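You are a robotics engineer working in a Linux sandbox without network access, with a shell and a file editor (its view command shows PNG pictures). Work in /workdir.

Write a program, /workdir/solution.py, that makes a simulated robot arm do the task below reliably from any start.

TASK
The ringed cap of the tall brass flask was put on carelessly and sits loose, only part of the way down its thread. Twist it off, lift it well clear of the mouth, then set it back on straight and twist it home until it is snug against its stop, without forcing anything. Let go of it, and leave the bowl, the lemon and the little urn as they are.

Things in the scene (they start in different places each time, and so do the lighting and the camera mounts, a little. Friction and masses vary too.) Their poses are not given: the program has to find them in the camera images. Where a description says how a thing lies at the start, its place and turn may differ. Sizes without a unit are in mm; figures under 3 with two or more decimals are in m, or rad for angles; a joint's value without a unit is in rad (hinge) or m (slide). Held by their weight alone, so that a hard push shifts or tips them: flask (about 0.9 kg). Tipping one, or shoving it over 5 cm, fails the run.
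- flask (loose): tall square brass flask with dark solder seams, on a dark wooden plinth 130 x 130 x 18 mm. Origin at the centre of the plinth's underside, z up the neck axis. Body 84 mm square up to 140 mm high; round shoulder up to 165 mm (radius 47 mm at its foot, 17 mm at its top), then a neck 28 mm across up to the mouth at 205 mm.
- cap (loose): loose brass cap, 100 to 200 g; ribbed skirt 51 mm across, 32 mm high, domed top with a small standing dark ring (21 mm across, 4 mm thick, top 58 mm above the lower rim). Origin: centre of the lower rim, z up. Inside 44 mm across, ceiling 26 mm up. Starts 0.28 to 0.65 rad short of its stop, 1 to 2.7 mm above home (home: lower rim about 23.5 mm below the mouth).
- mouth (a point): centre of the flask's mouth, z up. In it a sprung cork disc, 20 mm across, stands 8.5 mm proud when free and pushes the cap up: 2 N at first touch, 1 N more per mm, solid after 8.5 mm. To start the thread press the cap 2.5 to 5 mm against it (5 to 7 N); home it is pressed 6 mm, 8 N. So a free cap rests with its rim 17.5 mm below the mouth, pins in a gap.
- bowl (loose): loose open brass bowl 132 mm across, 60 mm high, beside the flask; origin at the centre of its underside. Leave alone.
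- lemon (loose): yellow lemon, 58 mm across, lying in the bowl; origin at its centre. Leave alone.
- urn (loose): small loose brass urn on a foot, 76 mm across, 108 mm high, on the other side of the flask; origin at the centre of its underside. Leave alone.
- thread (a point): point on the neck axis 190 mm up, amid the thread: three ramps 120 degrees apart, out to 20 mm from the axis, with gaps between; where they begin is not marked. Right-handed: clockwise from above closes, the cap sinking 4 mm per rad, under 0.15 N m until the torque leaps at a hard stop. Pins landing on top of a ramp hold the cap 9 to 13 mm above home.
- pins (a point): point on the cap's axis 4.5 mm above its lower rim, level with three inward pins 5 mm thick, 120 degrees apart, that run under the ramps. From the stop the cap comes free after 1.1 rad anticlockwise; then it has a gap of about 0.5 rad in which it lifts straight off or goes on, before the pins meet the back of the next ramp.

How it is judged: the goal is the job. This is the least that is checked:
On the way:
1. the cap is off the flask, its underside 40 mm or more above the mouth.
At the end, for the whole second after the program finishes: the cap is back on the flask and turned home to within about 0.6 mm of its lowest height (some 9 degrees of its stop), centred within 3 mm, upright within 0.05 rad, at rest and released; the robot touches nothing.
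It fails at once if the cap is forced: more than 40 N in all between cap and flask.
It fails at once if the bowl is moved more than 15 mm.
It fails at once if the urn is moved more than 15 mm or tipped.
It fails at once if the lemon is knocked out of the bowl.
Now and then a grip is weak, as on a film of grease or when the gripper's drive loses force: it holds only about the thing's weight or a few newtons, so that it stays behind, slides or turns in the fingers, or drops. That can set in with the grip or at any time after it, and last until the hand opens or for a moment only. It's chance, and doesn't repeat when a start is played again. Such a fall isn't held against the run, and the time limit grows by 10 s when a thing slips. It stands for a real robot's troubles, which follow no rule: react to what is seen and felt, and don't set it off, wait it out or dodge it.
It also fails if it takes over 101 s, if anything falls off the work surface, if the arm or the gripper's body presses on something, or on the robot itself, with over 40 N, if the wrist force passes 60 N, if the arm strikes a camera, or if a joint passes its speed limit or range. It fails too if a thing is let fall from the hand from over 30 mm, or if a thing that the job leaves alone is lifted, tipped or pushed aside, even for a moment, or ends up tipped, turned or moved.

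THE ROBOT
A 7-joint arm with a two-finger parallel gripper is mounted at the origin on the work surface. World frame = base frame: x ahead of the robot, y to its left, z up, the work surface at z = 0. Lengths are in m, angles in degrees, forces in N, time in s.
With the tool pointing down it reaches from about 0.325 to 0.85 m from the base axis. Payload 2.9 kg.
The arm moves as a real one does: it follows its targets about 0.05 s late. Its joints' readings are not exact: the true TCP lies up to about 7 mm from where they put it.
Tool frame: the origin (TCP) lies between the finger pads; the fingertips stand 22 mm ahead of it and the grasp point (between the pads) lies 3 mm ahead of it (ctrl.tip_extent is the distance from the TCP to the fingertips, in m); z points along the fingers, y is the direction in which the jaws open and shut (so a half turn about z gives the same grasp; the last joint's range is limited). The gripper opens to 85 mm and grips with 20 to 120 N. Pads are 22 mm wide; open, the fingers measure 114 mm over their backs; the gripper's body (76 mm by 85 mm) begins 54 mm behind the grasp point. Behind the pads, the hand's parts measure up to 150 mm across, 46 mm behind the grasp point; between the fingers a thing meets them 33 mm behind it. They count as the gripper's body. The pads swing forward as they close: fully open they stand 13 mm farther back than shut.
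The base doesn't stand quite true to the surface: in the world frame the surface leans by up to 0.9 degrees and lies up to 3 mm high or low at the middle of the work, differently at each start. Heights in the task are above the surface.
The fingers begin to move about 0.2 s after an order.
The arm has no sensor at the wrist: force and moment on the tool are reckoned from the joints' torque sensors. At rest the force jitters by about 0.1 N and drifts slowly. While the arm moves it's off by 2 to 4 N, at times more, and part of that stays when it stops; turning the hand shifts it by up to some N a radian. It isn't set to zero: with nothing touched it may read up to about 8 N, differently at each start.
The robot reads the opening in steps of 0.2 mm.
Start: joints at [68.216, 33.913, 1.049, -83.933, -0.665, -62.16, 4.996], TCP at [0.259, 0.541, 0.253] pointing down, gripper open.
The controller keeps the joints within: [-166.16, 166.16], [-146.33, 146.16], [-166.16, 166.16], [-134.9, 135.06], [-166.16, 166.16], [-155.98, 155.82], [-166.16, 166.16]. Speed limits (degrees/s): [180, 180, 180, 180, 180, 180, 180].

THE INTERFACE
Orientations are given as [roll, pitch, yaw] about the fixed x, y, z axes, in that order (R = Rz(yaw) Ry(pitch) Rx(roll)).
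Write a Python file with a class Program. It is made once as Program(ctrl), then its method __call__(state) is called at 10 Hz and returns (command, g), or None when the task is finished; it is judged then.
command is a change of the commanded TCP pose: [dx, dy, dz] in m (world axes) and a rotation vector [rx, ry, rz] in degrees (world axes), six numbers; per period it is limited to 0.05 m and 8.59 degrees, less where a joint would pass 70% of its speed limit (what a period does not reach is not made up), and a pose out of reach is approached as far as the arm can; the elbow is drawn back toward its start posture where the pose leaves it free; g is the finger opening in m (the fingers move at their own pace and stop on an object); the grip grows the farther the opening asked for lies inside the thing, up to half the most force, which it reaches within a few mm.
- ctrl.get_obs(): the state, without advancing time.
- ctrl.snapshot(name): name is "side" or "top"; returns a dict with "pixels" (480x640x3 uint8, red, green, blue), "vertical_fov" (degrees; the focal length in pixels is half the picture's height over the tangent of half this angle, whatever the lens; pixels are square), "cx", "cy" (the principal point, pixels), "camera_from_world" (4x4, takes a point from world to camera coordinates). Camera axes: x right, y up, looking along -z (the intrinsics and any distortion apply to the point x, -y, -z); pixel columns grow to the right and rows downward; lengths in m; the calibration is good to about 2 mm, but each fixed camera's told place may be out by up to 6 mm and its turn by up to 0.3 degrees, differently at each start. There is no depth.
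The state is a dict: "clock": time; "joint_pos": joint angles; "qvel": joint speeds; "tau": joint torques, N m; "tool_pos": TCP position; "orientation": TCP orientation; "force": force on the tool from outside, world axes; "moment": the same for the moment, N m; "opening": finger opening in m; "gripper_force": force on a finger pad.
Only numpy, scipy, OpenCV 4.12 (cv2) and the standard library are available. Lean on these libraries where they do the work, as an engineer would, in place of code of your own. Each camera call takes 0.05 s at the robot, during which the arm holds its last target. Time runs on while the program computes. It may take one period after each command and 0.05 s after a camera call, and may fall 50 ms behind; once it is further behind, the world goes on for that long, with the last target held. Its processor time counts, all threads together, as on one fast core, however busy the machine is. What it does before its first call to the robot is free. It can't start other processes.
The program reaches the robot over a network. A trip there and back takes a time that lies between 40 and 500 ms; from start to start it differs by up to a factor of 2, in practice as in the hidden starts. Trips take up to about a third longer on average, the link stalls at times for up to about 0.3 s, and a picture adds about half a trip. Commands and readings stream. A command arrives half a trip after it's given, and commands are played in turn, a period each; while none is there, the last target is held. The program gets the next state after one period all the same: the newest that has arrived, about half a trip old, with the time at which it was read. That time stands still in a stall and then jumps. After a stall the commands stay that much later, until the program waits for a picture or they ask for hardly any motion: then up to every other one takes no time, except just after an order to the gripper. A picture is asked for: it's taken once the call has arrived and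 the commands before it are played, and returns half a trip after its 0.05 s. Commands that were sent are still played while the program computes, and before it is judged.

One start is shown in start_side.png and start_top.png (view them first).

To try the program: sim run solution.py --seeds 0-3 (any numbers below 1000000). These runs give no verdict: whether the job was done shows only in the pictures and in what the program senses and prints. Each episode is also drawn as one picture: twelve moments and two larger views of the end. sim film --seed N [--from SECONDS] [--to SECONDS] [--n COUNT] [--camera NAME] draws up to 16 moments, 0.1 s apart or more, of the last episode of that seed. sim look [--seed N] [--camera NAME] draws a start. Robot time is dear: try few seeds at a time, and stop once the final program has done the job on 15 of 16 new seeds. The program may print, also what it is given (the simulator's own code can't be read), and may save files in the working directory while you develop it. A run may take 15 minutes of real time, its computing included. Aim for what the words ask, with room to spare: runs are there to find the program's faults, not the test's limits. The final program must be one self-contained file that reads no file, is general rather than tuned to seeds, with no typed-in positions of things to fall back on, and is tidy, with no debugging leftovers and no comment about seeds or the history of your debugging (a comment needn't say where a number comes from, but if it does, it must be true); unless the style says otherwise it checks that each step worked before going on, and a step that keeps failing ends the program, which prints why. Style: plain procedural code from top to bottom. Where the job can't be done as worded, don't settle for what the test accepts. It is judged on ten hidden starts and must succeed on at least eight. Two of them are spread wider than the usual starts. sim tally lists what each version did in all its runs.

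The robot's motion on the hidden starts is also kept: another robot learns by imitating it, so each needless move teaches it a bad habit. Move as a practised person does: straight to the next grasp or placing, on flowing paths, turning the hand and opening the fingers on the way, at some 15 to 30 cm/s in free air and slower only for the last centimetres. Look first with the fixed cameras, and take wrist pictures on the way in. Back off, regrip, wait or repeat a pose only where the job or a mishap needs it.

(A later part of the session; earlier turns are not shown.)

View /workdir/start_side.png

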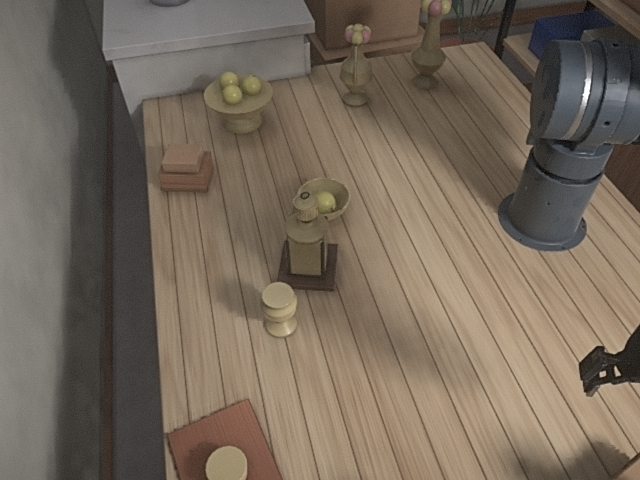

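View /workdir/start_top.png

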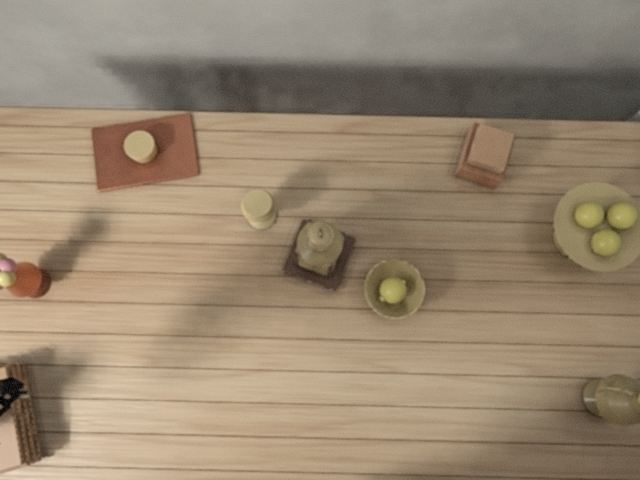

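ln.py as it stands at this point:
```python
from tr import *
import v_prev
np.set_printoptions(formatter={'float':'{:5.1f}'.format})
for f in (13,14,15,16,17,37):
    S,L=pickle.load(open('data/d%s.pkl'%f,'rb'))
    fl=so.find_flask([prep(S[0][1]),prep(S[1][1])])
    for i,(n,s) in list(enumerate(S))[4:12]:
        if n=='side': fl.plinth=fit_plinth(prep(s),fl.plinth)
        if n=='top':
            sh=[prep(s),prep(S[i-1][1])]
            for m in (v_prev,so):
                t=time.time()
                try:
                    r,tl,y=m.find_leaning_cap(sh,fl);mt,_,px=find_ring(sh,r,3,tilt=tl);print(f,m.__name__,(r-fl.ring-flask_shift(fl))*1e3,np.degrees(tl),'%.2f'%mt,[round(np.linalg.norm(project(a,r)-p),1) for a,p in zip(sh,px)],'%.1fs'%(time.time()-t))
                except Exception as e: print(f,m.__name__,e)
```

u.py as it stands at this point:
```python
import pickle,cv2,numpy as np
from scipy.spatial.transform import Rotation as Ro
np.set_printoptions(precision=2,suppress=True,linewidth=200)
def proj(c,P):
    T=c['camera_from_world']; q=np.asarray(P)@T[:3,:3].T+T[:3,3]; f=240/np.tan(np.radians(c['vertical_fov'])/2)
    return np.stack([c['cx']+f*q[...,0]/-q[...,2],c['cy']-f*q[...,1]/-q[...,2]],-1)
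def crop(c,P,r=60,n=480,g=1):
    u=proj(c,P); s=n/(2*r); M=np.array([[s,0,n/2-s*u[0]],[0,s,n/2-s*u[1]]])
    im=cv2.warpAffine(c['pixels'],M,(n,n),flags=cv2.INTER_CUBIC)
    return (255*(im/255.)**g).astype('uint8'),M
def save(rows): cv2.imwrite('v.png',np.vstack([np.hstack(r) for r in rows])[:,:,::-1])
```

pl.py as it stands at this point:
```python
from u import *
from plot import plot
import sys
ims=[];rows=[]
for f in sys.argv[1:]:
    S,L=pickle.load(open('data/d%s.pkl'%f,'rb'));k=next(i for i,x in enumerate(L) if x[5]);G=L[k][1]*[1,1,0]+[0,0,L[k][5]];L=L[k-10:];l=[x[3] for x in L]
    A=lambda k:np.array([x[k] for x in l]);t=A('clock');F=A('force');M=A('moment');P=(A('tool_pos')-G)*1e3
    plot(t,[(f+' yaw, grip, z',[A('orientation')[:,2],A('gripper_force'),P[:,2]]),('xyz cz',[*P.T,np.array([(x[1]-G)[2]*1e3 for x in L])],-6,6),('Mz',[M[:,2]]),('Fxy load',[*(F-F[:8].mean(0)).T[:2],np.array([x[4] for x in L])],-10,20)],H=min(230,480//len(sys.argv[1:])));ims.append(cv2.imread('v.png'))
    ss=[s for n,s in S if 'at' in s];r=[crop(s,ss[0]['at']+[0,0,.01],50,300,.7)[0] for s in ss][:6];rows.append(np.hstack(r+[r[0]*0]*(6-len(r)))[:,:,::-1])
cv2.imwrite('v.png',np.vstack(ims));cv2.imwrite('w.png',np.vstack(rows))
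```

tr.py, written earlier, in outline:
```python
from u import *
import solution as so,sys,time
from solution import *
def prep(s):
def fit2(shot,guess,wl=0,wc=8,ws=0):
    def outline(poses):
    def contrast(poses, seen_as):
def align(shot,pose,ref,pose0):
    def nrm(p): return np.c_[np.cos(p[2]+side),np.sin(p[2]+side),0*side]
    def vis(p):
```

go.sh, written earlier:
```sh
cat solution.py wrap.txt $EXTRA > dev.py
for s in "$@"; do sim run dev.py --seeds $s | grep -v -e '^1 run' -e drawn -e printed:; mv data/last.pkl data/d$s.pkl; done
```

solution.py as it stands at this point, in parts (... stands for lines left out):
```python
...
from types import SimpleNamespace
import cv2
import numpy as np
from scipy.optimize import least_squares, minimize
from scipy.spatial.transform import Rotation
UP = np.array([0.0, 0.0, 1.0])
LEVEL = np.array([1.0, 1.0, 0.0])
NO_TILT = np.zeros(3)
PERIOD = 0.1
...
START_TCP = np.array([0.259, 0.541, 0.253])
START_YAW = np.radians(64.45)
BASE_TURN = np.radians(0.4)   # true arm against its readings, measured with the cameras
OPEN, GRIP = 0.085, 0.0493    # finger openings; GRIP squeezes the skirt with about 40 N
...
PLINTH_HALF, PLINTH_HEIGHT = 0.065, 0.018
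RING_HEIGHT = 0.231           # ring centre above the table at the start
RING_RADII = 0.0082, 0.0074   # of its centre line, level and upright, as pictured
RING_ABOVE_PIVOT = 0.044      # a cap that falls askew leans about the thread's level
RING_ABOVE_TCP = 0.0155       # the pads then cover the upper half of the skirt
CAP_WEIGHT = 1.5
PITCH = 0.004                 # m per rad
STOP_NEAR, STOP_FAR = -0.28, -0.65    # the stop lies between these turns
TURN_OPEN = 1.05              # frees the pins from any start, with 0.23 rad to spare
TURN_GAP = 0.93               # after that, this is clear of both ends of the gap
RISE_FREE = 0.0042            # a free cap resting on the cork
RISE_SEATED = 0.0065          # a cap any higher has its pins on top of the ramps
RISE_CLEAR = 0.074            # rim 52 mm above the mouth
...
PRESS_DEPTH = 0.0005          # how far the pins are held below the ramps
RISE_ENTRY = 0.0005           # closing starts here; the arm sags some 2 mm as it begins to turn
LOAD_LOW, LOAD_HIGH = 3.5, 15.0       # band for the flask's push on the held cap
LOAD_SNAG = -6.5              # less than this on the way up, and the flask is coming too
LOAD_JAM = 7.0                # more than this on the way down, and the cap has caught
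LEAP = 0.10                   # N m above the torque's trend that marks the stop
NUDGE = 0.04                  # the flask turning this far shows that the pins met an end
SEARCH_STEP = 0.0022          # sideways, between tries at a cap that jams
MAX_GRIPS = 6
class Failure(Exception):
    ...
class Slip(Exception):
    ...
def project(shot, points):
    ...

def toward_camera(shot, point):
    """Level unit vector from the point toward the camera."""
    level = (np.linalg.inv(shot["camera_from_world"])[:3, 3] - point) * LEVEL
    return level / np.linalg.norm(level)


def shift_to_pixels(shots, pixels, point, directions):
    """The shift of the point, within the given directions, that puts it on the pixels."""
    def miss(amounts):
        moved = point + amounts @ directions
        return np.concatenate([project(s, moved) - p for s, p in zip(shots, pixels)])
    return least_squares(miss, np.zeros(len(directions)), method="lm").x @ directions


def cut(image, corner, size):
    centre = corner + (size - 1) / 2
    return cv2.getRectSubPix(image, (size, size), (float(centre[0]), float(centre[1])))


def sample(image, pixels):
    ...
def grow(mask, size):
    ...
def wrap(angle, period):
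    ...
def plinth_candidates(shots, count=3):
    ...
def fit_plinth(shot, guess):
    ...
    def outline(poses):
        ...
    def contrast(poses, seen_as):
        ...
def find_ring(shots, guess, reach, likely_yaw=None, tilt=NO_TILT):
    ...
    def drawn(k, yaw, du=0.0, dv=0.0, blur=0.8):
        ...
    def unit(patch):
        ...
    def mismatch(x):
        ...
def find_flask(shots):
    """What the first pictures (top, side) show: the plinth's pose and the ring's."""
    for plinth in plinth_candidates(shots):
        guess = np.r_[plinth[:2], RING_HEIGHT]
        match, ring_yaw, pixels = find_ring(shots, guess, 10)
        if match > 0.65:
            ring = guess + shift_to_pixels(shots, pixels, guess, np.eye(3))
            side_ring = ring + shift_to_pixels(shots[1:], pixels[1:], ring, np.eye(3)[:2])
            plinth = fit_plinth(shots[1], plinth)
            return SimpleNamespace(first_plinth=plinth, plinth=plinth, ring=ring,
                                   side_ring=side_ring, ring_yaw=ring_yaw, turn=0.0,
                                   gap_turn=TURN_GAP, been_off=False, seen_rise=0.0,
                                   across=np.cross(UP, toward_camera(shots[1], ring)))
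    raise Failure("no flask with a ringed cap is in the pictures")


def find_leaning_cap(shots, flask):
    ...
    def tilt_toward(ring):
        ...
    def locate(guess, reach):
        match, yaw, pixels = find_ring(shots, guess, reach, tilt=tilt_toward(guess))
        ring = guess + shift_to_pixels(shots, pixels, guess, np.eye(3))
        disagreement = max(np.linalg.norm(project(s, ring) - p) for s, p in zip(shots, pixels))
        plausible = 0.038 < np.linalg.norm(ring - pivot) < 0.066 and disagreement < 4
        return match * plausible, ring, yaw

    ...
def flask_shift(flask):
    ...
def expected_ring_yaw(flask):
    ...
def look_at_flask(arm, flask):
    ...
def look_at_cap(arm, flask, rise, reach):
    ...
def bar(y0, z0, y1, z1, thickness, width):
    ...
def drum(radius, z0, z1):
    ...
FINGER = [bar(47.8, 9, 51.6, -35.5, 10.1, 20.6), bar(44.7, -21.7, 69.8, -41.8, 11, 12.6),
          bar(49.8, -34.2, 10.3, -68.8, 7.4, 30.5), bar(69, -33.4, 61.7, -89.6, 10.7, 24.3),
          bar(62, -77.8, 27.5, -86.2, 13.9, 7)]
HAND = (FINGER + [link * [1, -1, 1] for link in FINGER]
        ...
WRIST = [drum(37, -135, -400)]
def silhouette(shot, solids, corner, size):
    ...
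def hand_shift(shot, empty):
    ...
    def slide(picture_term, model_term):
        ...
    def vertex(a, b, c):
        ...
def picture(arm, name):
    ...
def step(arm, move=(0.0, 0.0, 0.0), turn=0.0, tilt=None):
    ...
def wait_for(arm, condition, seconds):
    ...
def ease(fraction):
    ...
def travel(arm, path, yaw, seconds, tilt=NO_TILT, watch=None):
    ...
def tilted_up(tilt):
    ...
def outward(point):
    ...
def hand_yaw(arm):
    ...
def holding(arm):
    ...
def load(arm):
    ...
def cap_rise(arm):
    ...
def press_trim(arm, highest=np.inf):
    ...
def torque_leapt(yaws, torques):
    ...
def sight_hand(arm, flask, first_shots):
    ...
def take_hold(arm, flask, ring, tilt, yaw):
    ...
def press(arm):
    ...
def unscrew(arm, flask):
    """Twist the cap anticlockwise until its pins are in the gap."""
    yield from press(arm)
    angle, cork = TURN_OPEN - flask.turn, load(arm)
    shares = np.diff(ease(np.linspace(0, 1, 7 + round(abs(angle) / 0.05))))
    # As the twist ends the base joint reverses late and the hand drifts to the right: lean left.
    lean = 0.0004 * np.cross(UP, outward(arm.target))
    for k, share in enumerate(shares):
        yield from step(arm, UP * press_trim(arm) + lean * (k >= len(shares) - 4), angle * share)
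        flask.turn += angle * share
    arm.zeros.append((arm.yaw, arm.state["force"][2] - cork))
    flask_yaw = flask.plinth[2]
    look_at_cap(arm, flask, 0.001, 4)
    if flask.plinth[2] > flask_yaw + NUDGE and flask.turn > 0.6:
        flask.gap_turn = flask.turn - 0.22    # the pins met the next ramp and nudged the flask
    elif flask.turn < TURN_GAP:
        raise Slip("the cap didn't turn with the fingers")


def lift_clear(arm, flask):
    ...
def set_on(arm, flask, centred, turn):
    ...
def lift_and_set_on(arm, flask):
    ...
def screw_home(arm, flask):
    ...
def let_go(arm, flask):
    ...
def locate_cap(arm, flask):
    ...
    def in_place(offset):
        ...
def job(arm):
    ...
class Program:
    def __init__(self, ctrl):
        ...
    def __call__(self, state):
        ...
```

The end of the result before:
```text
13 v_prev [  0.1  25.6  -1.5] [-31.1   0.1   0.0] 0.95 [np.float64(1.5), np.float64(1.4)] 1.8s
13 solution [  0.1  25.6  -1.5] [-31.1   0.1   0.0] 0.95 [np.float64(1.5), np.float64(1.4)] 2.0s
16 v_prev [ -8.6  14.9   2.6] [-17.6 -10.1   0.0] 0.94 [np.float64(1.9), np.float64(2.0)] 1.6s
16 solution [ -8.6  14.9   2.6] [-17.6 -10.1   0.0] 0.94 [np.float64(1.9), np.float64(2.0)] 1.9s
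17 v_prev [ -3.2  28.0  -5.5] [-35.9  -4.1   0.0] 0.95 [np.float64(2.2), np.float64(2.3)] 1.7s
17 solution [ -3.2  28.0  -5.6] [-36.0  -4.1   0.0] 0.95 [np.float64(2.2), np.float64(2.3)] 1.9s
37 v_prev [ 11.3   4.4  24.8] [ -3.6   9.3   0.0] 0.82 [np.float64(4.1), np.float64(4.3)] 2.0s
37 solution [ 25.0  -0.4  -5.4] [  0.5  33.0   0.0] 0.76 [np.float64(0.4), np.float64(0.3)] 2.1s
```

```bash
cd /workdir && python3 - <<'E'
s=open('solution.py').read()
def rep(a,b):
    global s
    assert s.count(a)==1,a
    s=s.replace(a,b)
rep("""        disagreement = max(np.linalg.norm(project(s, ring) - p) for s, p in zip(shots, pixels))
        plausible = 0.038 < np.linalg.norm(ring - pivot) < 0.066 and disagreement < 4
""","""        agree = np.linalg.norm(disagreement(shots, pixels, ring) - flask.disagreement) < 3.5
        plausible = agree and 0.038 < np.linalg.norm(ring - pivot) < 0.066
""")
rep("""def cut(image""",'''def disagreement(shots, pixels, point):
    """How far the point's projections lie from the pixels."""
    return np.concatenate([project(s, point) - p for s, p in zip(shots, pixels)])


def cut(image''')
rep("""    def miss(amounts):
        moved = point + amounts @ directions
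        return np.concatenate([project(s, moved) - p for s, p in zip(shots, pixels)])
""","""    def miss(amounts):
        return disagreement(shots, pixels, point + amounts @ directions)
""")
rep("""been_off=False, seen_rise=0.0,
""","""been_off=False, seen_rise=0.0,
                                   disagreement=disagreement(shots, pixels, ring),
""")
# keep the helper above its first use
i=s.index("def disagreement");j=s.index("def cut(");blk=s[i:j];s=s[:i]+s[j:]
s=s.replace("def shift_to_pixels",blk+"def shift_to_pixels")
open('solution.py','w').write(s)
E
python3 ln.py | grep solution
cat > jam.txt <<'E'
_lc=lift_clear
def lift_clear(arm,flask):
    c=yield from _lc(arm,flask)
    return c+[0,.0035,0]
E
bash go.sh 37; EXTRA=jam.txt bash go.sh 33
```

```text
13 solution [  0.1  25.6  -1.5] [-31.1   0.1   0.0] 0.95 [np.float64(1.5), np.float64(1.4)] 1.9s
16 solution [ -8.6  14.9   2.6] [-17.6 -10.1   0.0] 0.94 [np.float64(1.9), np.float64(2.0)] 2.0s
17 solution [ -3.2  28.0  -5.6] [-36.0  -4.1   0.0] 0.95 [np.float64(2.2), np.float64(2.3)] 1.8s
37 solution [ 25.0  -0.4  -5.4] [  0.5  33.0   0.0] 0.76 [np.float64(0.4), np.float64(0.3)] 1.9s
seed 37: ran (25.74 s, 0.15 s of it while the program computed)
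  peaks (forces smoothed over 0.04 s; joint_speed as a share of its limit): {'wrist_N': 9.31, 'joint_speed': 0.17}
    t9.6 flask [ 1.  -1.  -0.4] turn 1.05->1.06 seen 1.06 match 0.94 [-0.2  0.  -1. ]
    t11.3 flask [ 2.2 -0.   0.1] turn 0.93->0.92 seen 0.92 match 0.96 [-1.   0.2  2.4]
      centring [1.4 0.9]
    t22.4 stop? flask [ 2.9 -0.6 -4.7] -0.34
    t24.3 flask [ 2.8 -0.  -5.9] turn -0.34->-0.32 seen -0.32 match 0.87 [-0.8  0.2 -2. ]
    The cap is home.
    END t23.9 peak load 10.6
seed 33: ran (25.99 s, 0.11 s of it while the program computed)
  peaks (forces smoothed over 0.04 s; joint_speed as a share of its limit): {'wrist_N': 9.77, 'joint_speed': 0.18}
    t9.3 flask [-0.1  0.2 -0. ] turn 1.05->1.05 seen 1.05 match 0.97 [ 0.3 -0.   1.1]
    t10.9 flask [ 0.6 -0.9 -0.2] turn 0.93->0.93 seen 0.93 match 0.98 [-1.   0.2  0.3]
      centring [1.  2.3]
    t22.9 stop? flask [ 1.4  1.8 -2.9] -0.52
    t24.6 flask [ 1.7  3.9 -4.2] turn -0.52->-0.49 seen -0.49 match 0.80 [-0.3  0.1 -2.1]
    The cap is home.
    END t24.3 peak load 10.2
```

```bash
cd /workdir && sed -i 's/\[0,.0035,0\]/[.0022,0,0]/' jam.txt && EXTRA=jam.txt bash go.sh 37
```

```text
seed 37: ran (33.08 s, 0.41 s of it while the program computed)
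  peaks (forces smoothed over 0.04 s; joint_speed as a share of its limit): {'wrist_N': 15.45, 'joint_speed': 0.17}
    t9.6 flask [ 1.1 -0.5 -0.1] turn 1.05->1.05 seen 1.05 match 0.92 [-0.1  0.  -0.3]
    t11.4 flask [2.4 0.1 0.3] turn 0.93->0.92 seen 0.92 match 0.88 [-1.   0.2  2.2]
      centring [3.6 0.6]
      JAM 0.013156604268439426
    The cap jammed on the neck; lifting it again.
    t16.1 flask [2.7 0.  0.1] turn 0.93->0.93 seen 0.93 match 0.93 [-0.2  0.1  1.4]
      centring [ 2.4 -0.1]
      JAM 0.013298378927483478
      centring [-2.2  0. ]
    t29.7 stop? flask [ 3.7 -3.4 -3. ] -0.34
    t31.6 flask [ 4.  -3.2 -3.9] turn -0.34->-0.32 seen -0.32 match 0.89 [-0.7  0.1 -1.7]
    The cap is home.
    END t31.2 peak load 17.0
```

```bash
cd /workdir && cat > z.py <<'E'
from u import *
for f in (4,6,8,10,11,12,13,14,15,16,17,20,21,22,23,30,31,32,33,34,35,36,37):
    S,L=pickle.load(open('data/d%s.pkl'%f,'rb'))
    u=[i for i,x in enumerate(L) if 'unscrew' in x[0]];u=np.split(u,np.where(np.diff(u)>1)[0]+1)[0]
    z0=L[u[0]][3]['force'][2]-L[u[0]][4]
    l=[i for i,x in enumerate(L) if 'set_on' in x[0]][0]
    lc=[x[4] for x in L[u[-1]:l] if 'lift_clear' in x[0]]
    print(f,'true drift %.1f  assumed %.1f  min lift load %.1f'%(L[l][3]['force'][2]-L[l][4]-z0,L[u[-1]][3]['force'][2]-L[u[-1]][4]-z0,min(lc)))
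E
python3 z.py
```

```text
4 true drift 0.0  assumed -0.1  min lift load -1.5
6 true drift 0.1  assumed -0.1  min lift load -1.1
8 true drift -0.1  assumed -1.3  min lift load -0.9
10 true drift -0.6  assumed -0.4  min lift load -2.2
11 true drift -0.6  assumed -0.0  min lift load -1.4
12 true drift 1.0  assumed 0.2  min lift load -0.6
13 true drift 0.9  assumed -0.2  min lift load -2.2
14 true drift 0.2  assumed 1.0  min lift load -1.5
15 true drift -0.1  assumed 0.2  min lift load -2.2
16 true drift 1.4  assumed 1.6  min lift load -1.0
17 true drift 1.0  assumed 1.8  min lift load -3.3
20 true drift -0.3  assumed 1.2  min lift load -1.5
21 true drift 0.7  assumed 1.7  min lift load -3.1
22 true drift -0.7  assumed 0.4  min lift load -1.6
23 true drift 0.8  assumed 0.8  min lift load -2.7
30 true drift -1.0  assumed 0.8  min lift load -1.7
31 true drift 0.4  assumed 4.0  min lift load -3.8
32 true drift -0.1  assumed -1.5  min lift load -1.3
33 true drift -0.2  assumed 2.4  min lift load -2.2
34 true drift -0.5  assumed 1.4  min lift load -3.3
35 true drift 0.5  assumed -2.1  min lift load 0.0
36 true drift 0.7  assumed -2.0  min lift load -6.9
37 true drift 1.6  assumed 1.1  min lift load -1.5
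```

```bash
cd /workdir && python3 - <<'E'
s=open('solution.py').read()
def rep(a,b):
    global s
    assert s.count(a)==1,a
    s=s.replace(a,b)
rep("    angle, cork = TURN_OPEN - flask.turn, load(arm)\n","    angle = TURN_OPEN - flask.turn\n")
rep("""    arm.zeros.append((arm.yaw, arm.state["force"][2] - cork))\n""","")
open('solution.py','w').write(s)
E
bash go.sh 40 41 42 43
```

```text
seed 40: ran (30.62 s, 0.53 s of it while the program computed)
  peaks (forces smoothed over 0.04 s; joint_speed as a share of its limit): {'wrist_N': 14.9, 'joint_speed': 0.17}
    t9.4 flask [ 1.2 -0.9  0.2] turn 1.05->1.05 seen 1.05 match 0.83 [-1.2  0.4  0.3]
    t11.2 flask [ 1.2 -0.9  0.3] turn 0.93->0.93 seen 0.93 match 0.81 [-0.3  0.1  3.4]
      centring [ 0.4 -0.1]
    t23.5 stop? flask [ 5.3 -3.5 -4.4] -0.24
    t25.3 stop? flask [ 2.7 -3.7 -8.3] -0.35
    t26.4 stop? flask [ 2.7 -2.9 -8.6] -0.45
    t27.2 stop? flask [  4.1  -1.1 -11.6] -0.46
    t29.1 flask [  2.6  -2.1 -13.4] turn -0.46->-0.43 seen -0.43 match 0.91 [-2.2  0.7 -1.9]
    The cap is home.
    END t28.8 peak load 16.0
seed 41: ran (27.42 s, 0.35 s of it while the program computed)
  peaks (forces smoothed over 0.04 s; joint_speed as a share of its limit): {'wrist_N': 8.72, 'joint_speed': 0.17}
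    t9.8 flask [-0.2  0.3  0.1] turn 1.05->1.05 seen 1.05 match 0.96 [-0.4  0.1 -1.6]
    t11.6 flask [1.4 2.3 0. ] turn 0.93->0.93 seen 0.93 match 0.95 [-2.3  0.5  2.3]
      centring [3.  1.8]
    t24.0 stop? flask [ 0.   7.5 -4.7] -0.56
    t25.9 flask [ 0.1  7.3 -5. ] turn -0.56->-0.56 seen -0.56 match 0.93 [ 0.2 -0.  -1.4]
    The cap is home.
    END t25.6 peak load 9.4
seed 42: ran (29.01 s, 0.54 s of it while the program computed)
  peaks (forces smoothed over 0.04 s; joint_speed as a share of its limit): {'wrist_N': 9.89, 'joint_speed': 0.17}
    t9.8 flask [ 0.5 -1.3  0.9] turn 1.05->1.03 seen 1.03 match 0.90 [ 0.3 -0.1  0.6]
    t11.7 flask [ 1.6 -1.   1.5] turn 0.93->0.92 seen 0.92 match 0.88 [-0.3  0.1  3.8]
      centring [0.6 0.5]
    t23.3 stop? flask [ 1.  -1.3  1.2] -0.45
    t24.6 stop? flask [ 1.  -1.5  1.2] -0.59
    t25.4 stop? flask [ 1.5 -1.7 -1.4] -0.61
    t27.5 flask [ 1.5 -0.3 -2.3] turn -0.61->-0.59 seen -0.59 match 0.94 [ 0.9 -0.3 -1.9]
    The cap is home.
    END t27.1 peak load 10.2
seed 43: ran (27.9 s, 0.22 s of it while the program computed)
  peaks (forces smoothed over 0.04 s; joint_speed as a share of its limit): {'wrist_N': 10.18, 'joint_speed': 0.18}
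    t10.6 flask [0.2 0.2 0.2] turn 1.05->1.05 seen 1.05 match 0.93 [ 0.3 -0.1  0.5]
    t12.5 flask [0.2 0.2 0.2] turn 0.93->0.93 seen 0.93 match 0.92 [ 0.  -0.   1.3]
      centring [ 0.1 -0. ]
    t24.4 stop? flask [-1.1  1.3 -3.9] -0.43
    t26.4 flask [-1.1  2.7 -5. ] turn -0.43->-0.41 seen -0.41 match 0.90 [ 0.2 -0.1 -1.2]
    The cap is home.
    END t25.9 peak load 10.9
```

```bash
cd /workdir && python3 pl.py 40 41
```

View /workdir/v.png

View /workdir/w.png

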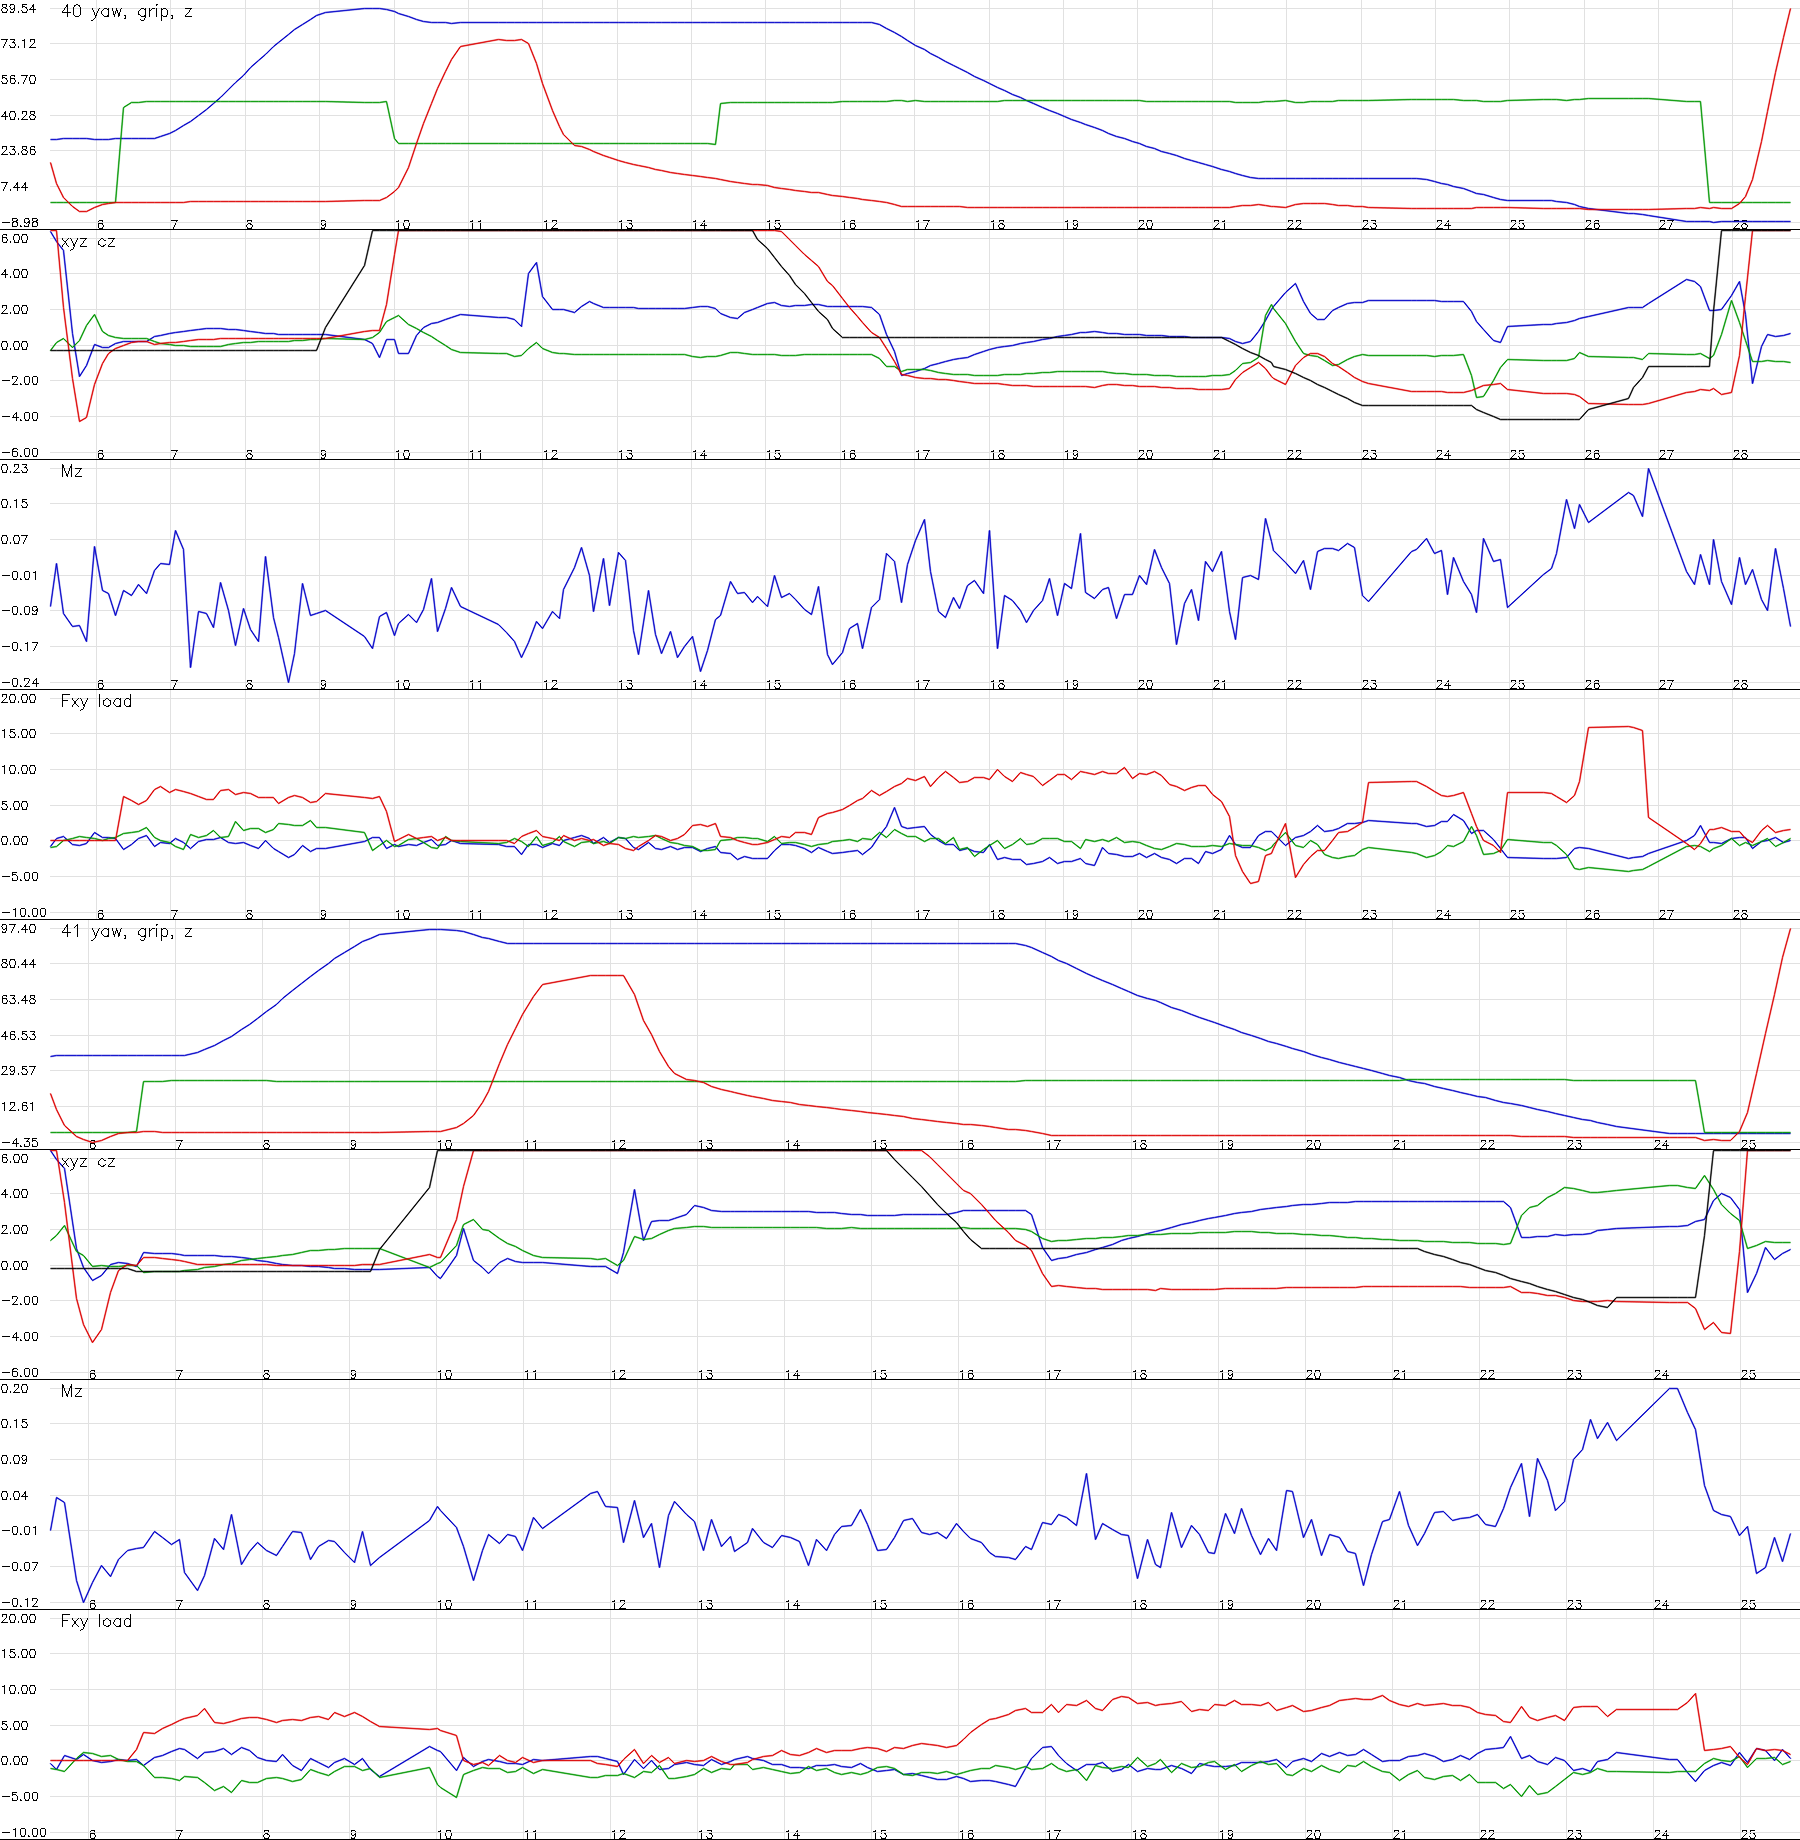

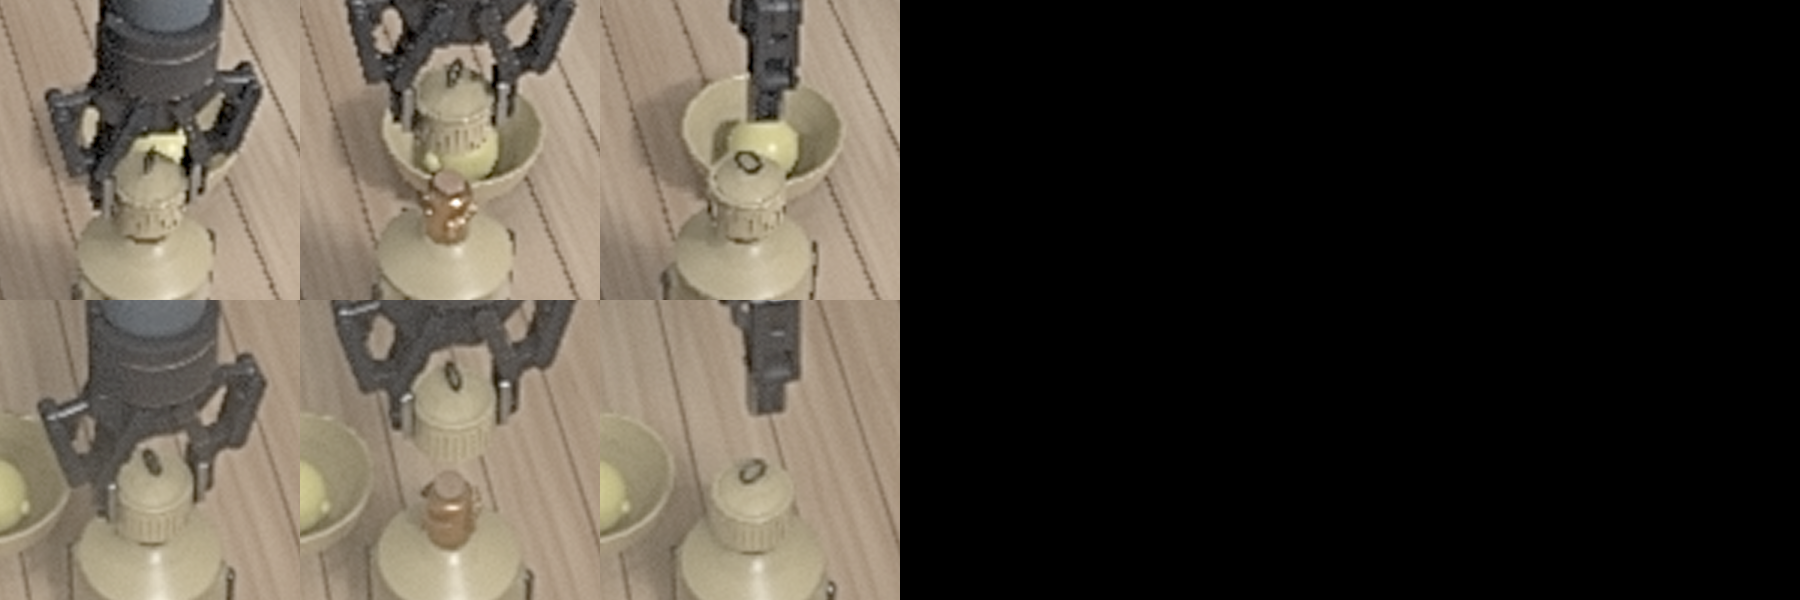

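```bash
cd /workdir && cp data/d40.pkl data/d40a.pkl; bash go.sh 40; python3 pl.py 40
```

View /workdir/v.png

```text
seed 40: ran (34.81 s, 0.3 s of it while the program computed)
  peaks (forces smoothed over 0.04 s; joint_speed as a share of its limit): {'wrist_N': 15.09, 'joint_speed': 0.17}
    t9.4 flask [ 1.3 -1.1  0.1] turn 1.05->1.05 seen 1.05 match 0.83 [-1.4  0.5  0.2]
    t11.2 flask [ 1.2 -0.8  0.3] turn 0.93->0.93 seen 0.93 match 0.82 [-0.3  0.1  3.4]
      centring [0.5 0.1]
      JAM 0.012377585649985645
    The cap jammed on the neck; lifting it again.
    t15.9 flask [ 1.3 -0.9  0.3] turn 0.93->0.93 seen 0.93 match 0.86 [-0.7  0.2  1.6]
      centring [ 0.6 -0.3]
      JAM 0.012109395177623827
      centring [-2.2  0. ]
    t29.9 stop? flask [ 0.7 -3.1 -0.1] -0.4
    t30.8 stop? flask [ 1.9 -3.4 -1.7] -0.43
    t31.5 stop? flask [ 2.6 -3.7 -4.4] -0.45
    t33.4 flask [ 2.3 -2.5 -5.8] turn -0.45->-0.43 seen -0.43 match 0.93 [-1.6  0.6 -2.4]
    The cap is home.
    END t33.0 peak load 13.2
```

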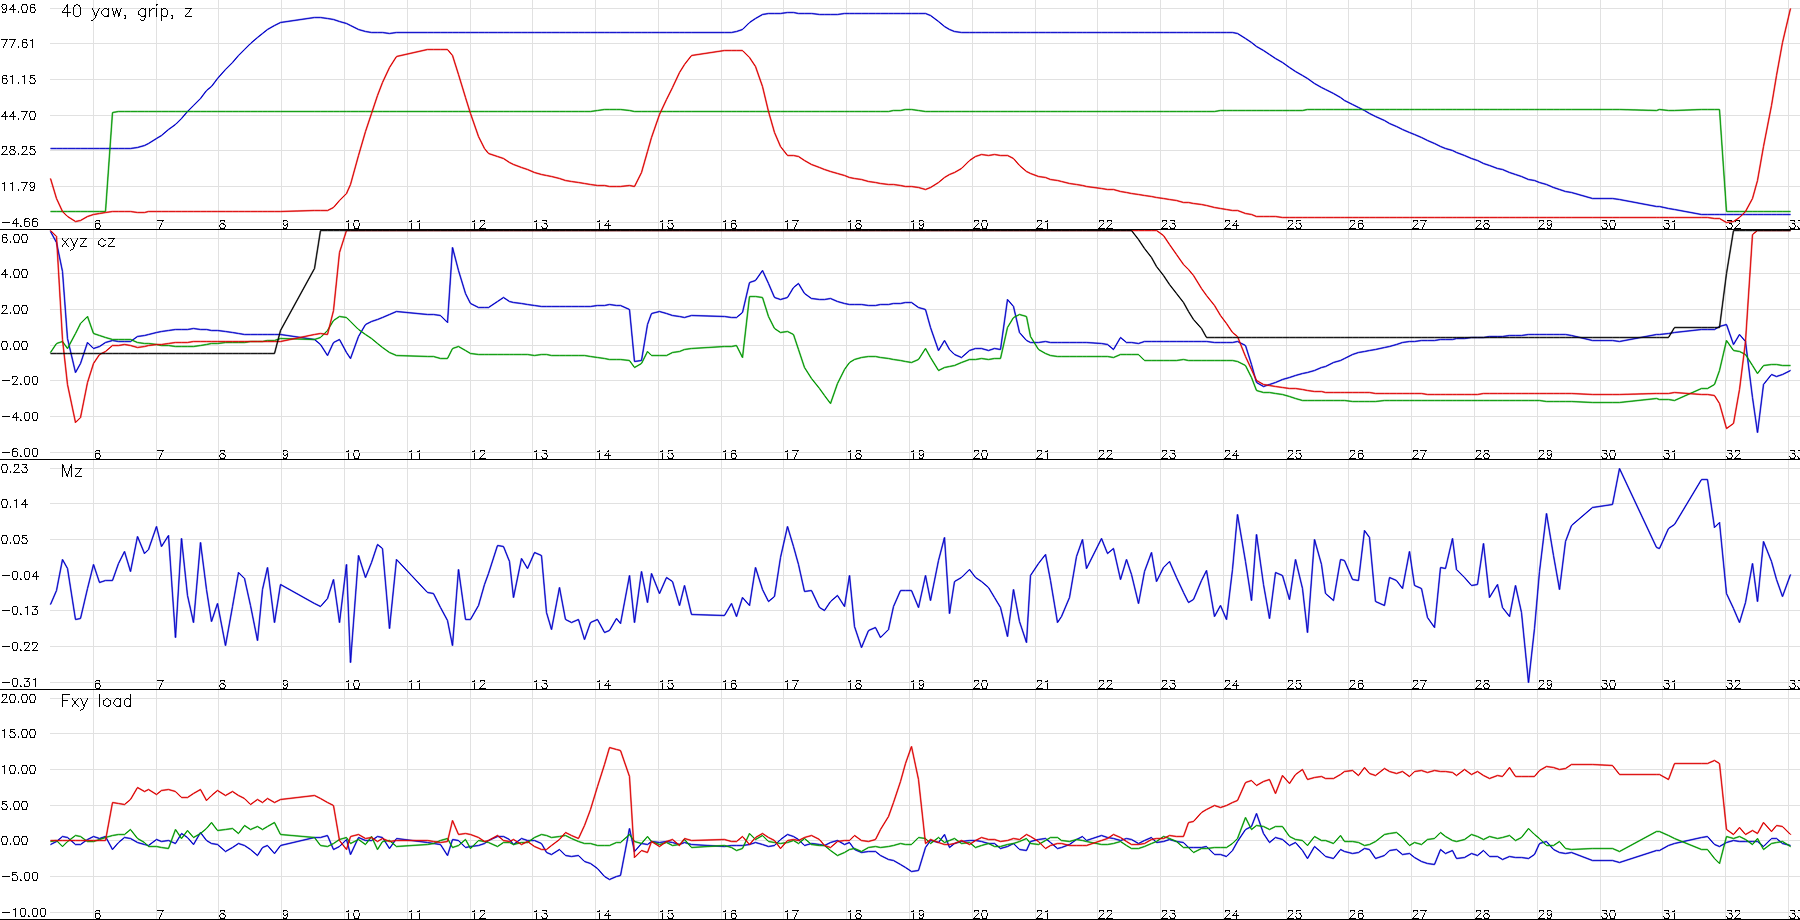

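```bash
cd /workdir && cat > bias.py <<'E'
from tr import *
np.set_printoptions(formatter={'float':'{:5.1f}'.format})
for f in (4,6,8,10,11,20,21,22,23,30,31,32,33,34,35,37,'40a',40,41,42,43):
    S,L=pickle.load(open('data/d%s.pkl'%f,'rb'))
    on=[i for i,x in enumerate(L) if 'set_on' in x[0]];s=np.split(on,np.where(np.diff(on)>1)[0]+1)[0]
    lv=L[s[0]][5];r=np.array([(L[i][3]['tool_pos'][2]-lv)*1e3 for i in s]);F=np.array([L[i][3]['force'] for i in s]);P=np.array([L[i][3]['tool_pos'] for i in s])
    a=(r<27)&(r>19.5);b=(r<14)&(r>5)
    fl=so.find_flask([prep(S[0][1]),prep(S[1][1])]);ss=[prep(x) for n,x in S if 'at' in x][:2];sh=[];off=[]
    for x,rise in zip(ss,(.001,.074)):
        p=fit_plinth(x,fl.plinth);d=(p-fl.first_plinth)*LEVEL;sh.append(d[:2]*1e3)
        off.append(-shift_to_pixels([x],x['ring'][2],fl.side_ring+d+rise*UP,np.array([fl.across,UP]))@fl.across*1e3)
    k=next(i for i,x in enumerate(L) if x[5]);H0=L[k][3]['tool_pos'];H1=ss[0]['state']['tool_pos'];H2=ss[1]['state']['tool_pos'];H3=P[b].mean(0)
    print('%4s'%f,'dF',(F[b].mean(0)-F[a].mean(0))[:2],'flask',*sh,'ring',np.array(off),'hand',*[(h-H0)[:2]*1e3 for h in(H1,H2,H3)],'| vs flask',(H3-H1)[:2]*1e3-sh[1]+sh[0])
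E
python3 bias.py
```

```text
   4 dF [ -1.8  -0.1] flask [  0.5  -0.8] [  0.3  -3.2] ring [  0.3  -1.1] hand [  0.8  -2.9] [  0.1  -0.5] [  1.2  -3.2] | vs flask [  0.6   2.1]
   6 dF [  0.4   0.6] flask [  1.5  -2.3] [  1.6  -4.1] ring [  0.7   3.5] hand [  0.2  -1.8] [  0.3  -0.6] [ -2.2  -2.4] | vs flask [ -2.5   1.2]
   8 dF [ -0.1  -0.0] flask [  0.8   0.9] [  0.7   0.9] ring [  1.0   0.0] hand [  1.0  -0.8] [  0.5   0.2] [  1.3   0.9] | vs flask [  0.4   1.7]
  10 dF [ -1.6   1.0] flask [  2.4  -2.7] [  1.8  -3.1] ring [ -1.8  -2.4] hand [  0.4  -2.2] [  0.3  -0.2] [  2.5  -3.0] | vs flask [  2.7  -0.5]
  11 dF [ -0.6   0.3] flask [  0.0  -0.0] [  0.1  -0.8] ring [  0.8  -0.4] hand [  0.4  -0.9] [ -0.1   0.1] [  0.6  -0.3] | vs flask [  0.1   1.4]
  20 dF [  0.2   0.2] flask [  0.9  -1.9] [  1.5  -0.7] ring [ -0.1   0.3] hand [ -0.2  -0.4] [  1.2  -1.8] [  1.6  -0.1] | vs flask [  1.3  -0.9]
  21 dF [  0.5  -0.3] flask [ -0.1  -0.0] [  0.2   0.1] ring [  0.6  -1.0] hand [  0.9   0.3] [ -0.1   0.2] [  0.7   0.1] | vs flask [ -0.5  -0.4]
  22 dF [  0.2   0.3] flask [  0.8  -0.8] [  1.1   0.7] ring [ -0.6  -0.3] hand [ -0.1   0.5] [  0.5  -0.2] [  1.2   1.3] | vs flask [  0.9  -0.7]
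  23 dF [ -0.1  -0.5] flask [  0.2  -0.1] [  0.6   0.2] ring [ -0.3  -0.4] hand [  0.0  -0.3] [  0.2   0.2] [  0.8   0.4] | vs flask [  0.3   0.4]
  30 dF [  0.1  -0.6] flask [ -0.4   0.6] [  1.2   2.1] ring [  1.0   0.0] hand [ -0.3   0.6] [  0.2   0.7] [  0.9   2.3] | vs flask [ -0.5   0.2]
  31 dF [  0.3   0.4] flask [ -0.4   0.1] [ -0.2  -0.0] ring [ -0.4   0.8] hand [ -2.2   0.5] [ -0.3   0.1] [ -1.0   0.5] | vs flask [  1.1   0.1]
  32 dF [  0.6   0.4] flask [ -0.0   0.0] [  0.2   0.4] ring [ -0.4  -0.8] hand [ -0.1   0.2] [  0.2   0.0] [  1.2  -0.0] | vs flask [  1.1  -0.7]
  33 dF [  0.2  -1.5] flask [ -0.1   0.2] [  0.8  -0.9] ring [  0.3  -1.2] hand [ -0.2  -0.9] [  0.1   0.4] [  1.2   2.5] | vs flask [  0.5   4.6]
  34 dF [ -0.2  -0.6] flask [  0.1   0.1] [ -0.1   1.3] ring [ -0.8   0.2] hand [ -0.5   0.8] [  0.5   0.4] [  1.1   1.1] | vs flask [  1.9  -0.9]
  35 dF [ -0.0  -0.2] flask [  0.8  -0.5] [  0.7   0.4] ring [ -0.3  -0.0] hand [  0.1   0.7] [  0.8   0.1] [  0.7   0.6] | vs flask [  0.6  -1.0]
  37 dF [ -3.5  -1.3] flask [  1.1  -0.5] [  2.5   0.1] ring [ -0.1  -1.2] hand [  0.1   0.2] [  1.4  -0.4] [  4.9  -0.1] | vs flask [  3.4  -0.8]
 40a dF [ -1.7   0.0] flask [  1.2  -0.9] [  1.3  -0.8] ring [ -1.3  -0.5] hand [  0.4   0.0] [  1.4  -0.8] [  1.9  -0.9] | vs flask [  1.3  -1.1]
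  40 dF [ -3.6  -0.0] flask [  1.3  -1.1] [  1.2  -0.8] ring [ -1.5  -0.3] hand [  0.3   0.1] [  1.5  -1.0] [  2.0  -1.0] | vs flask [  1.8  -1.3]
  41 dF [ -1.0   0.0] flask [ -0.2   0.3] [  1.3   2.4] ring [ -0.4  -2.3] hand [ -0.0  -0.1] [  0.0   0.4] [  2.9   2.1] | vs flask [  1.4  -0.0]
  42 dF [ -0.5  -0.4] flask [  0.5  -1.3] [  1.5  -1.0] ring [  0.3  -0.3] hand [ -0.5  -0.7] [  0.7  -1.3] [  1.4  -0.7] | vs flask [  0.9  -0.4]
  43 dF [ -0.4  -0.7] flask [  0.2   0.2] [  0.3   0.1] ring [  0.4   0.0] hand [ -0.2  -0.4] [  0.4   0.3] [  0.6   0.3] | vs flask [  0.8   0.7]
```

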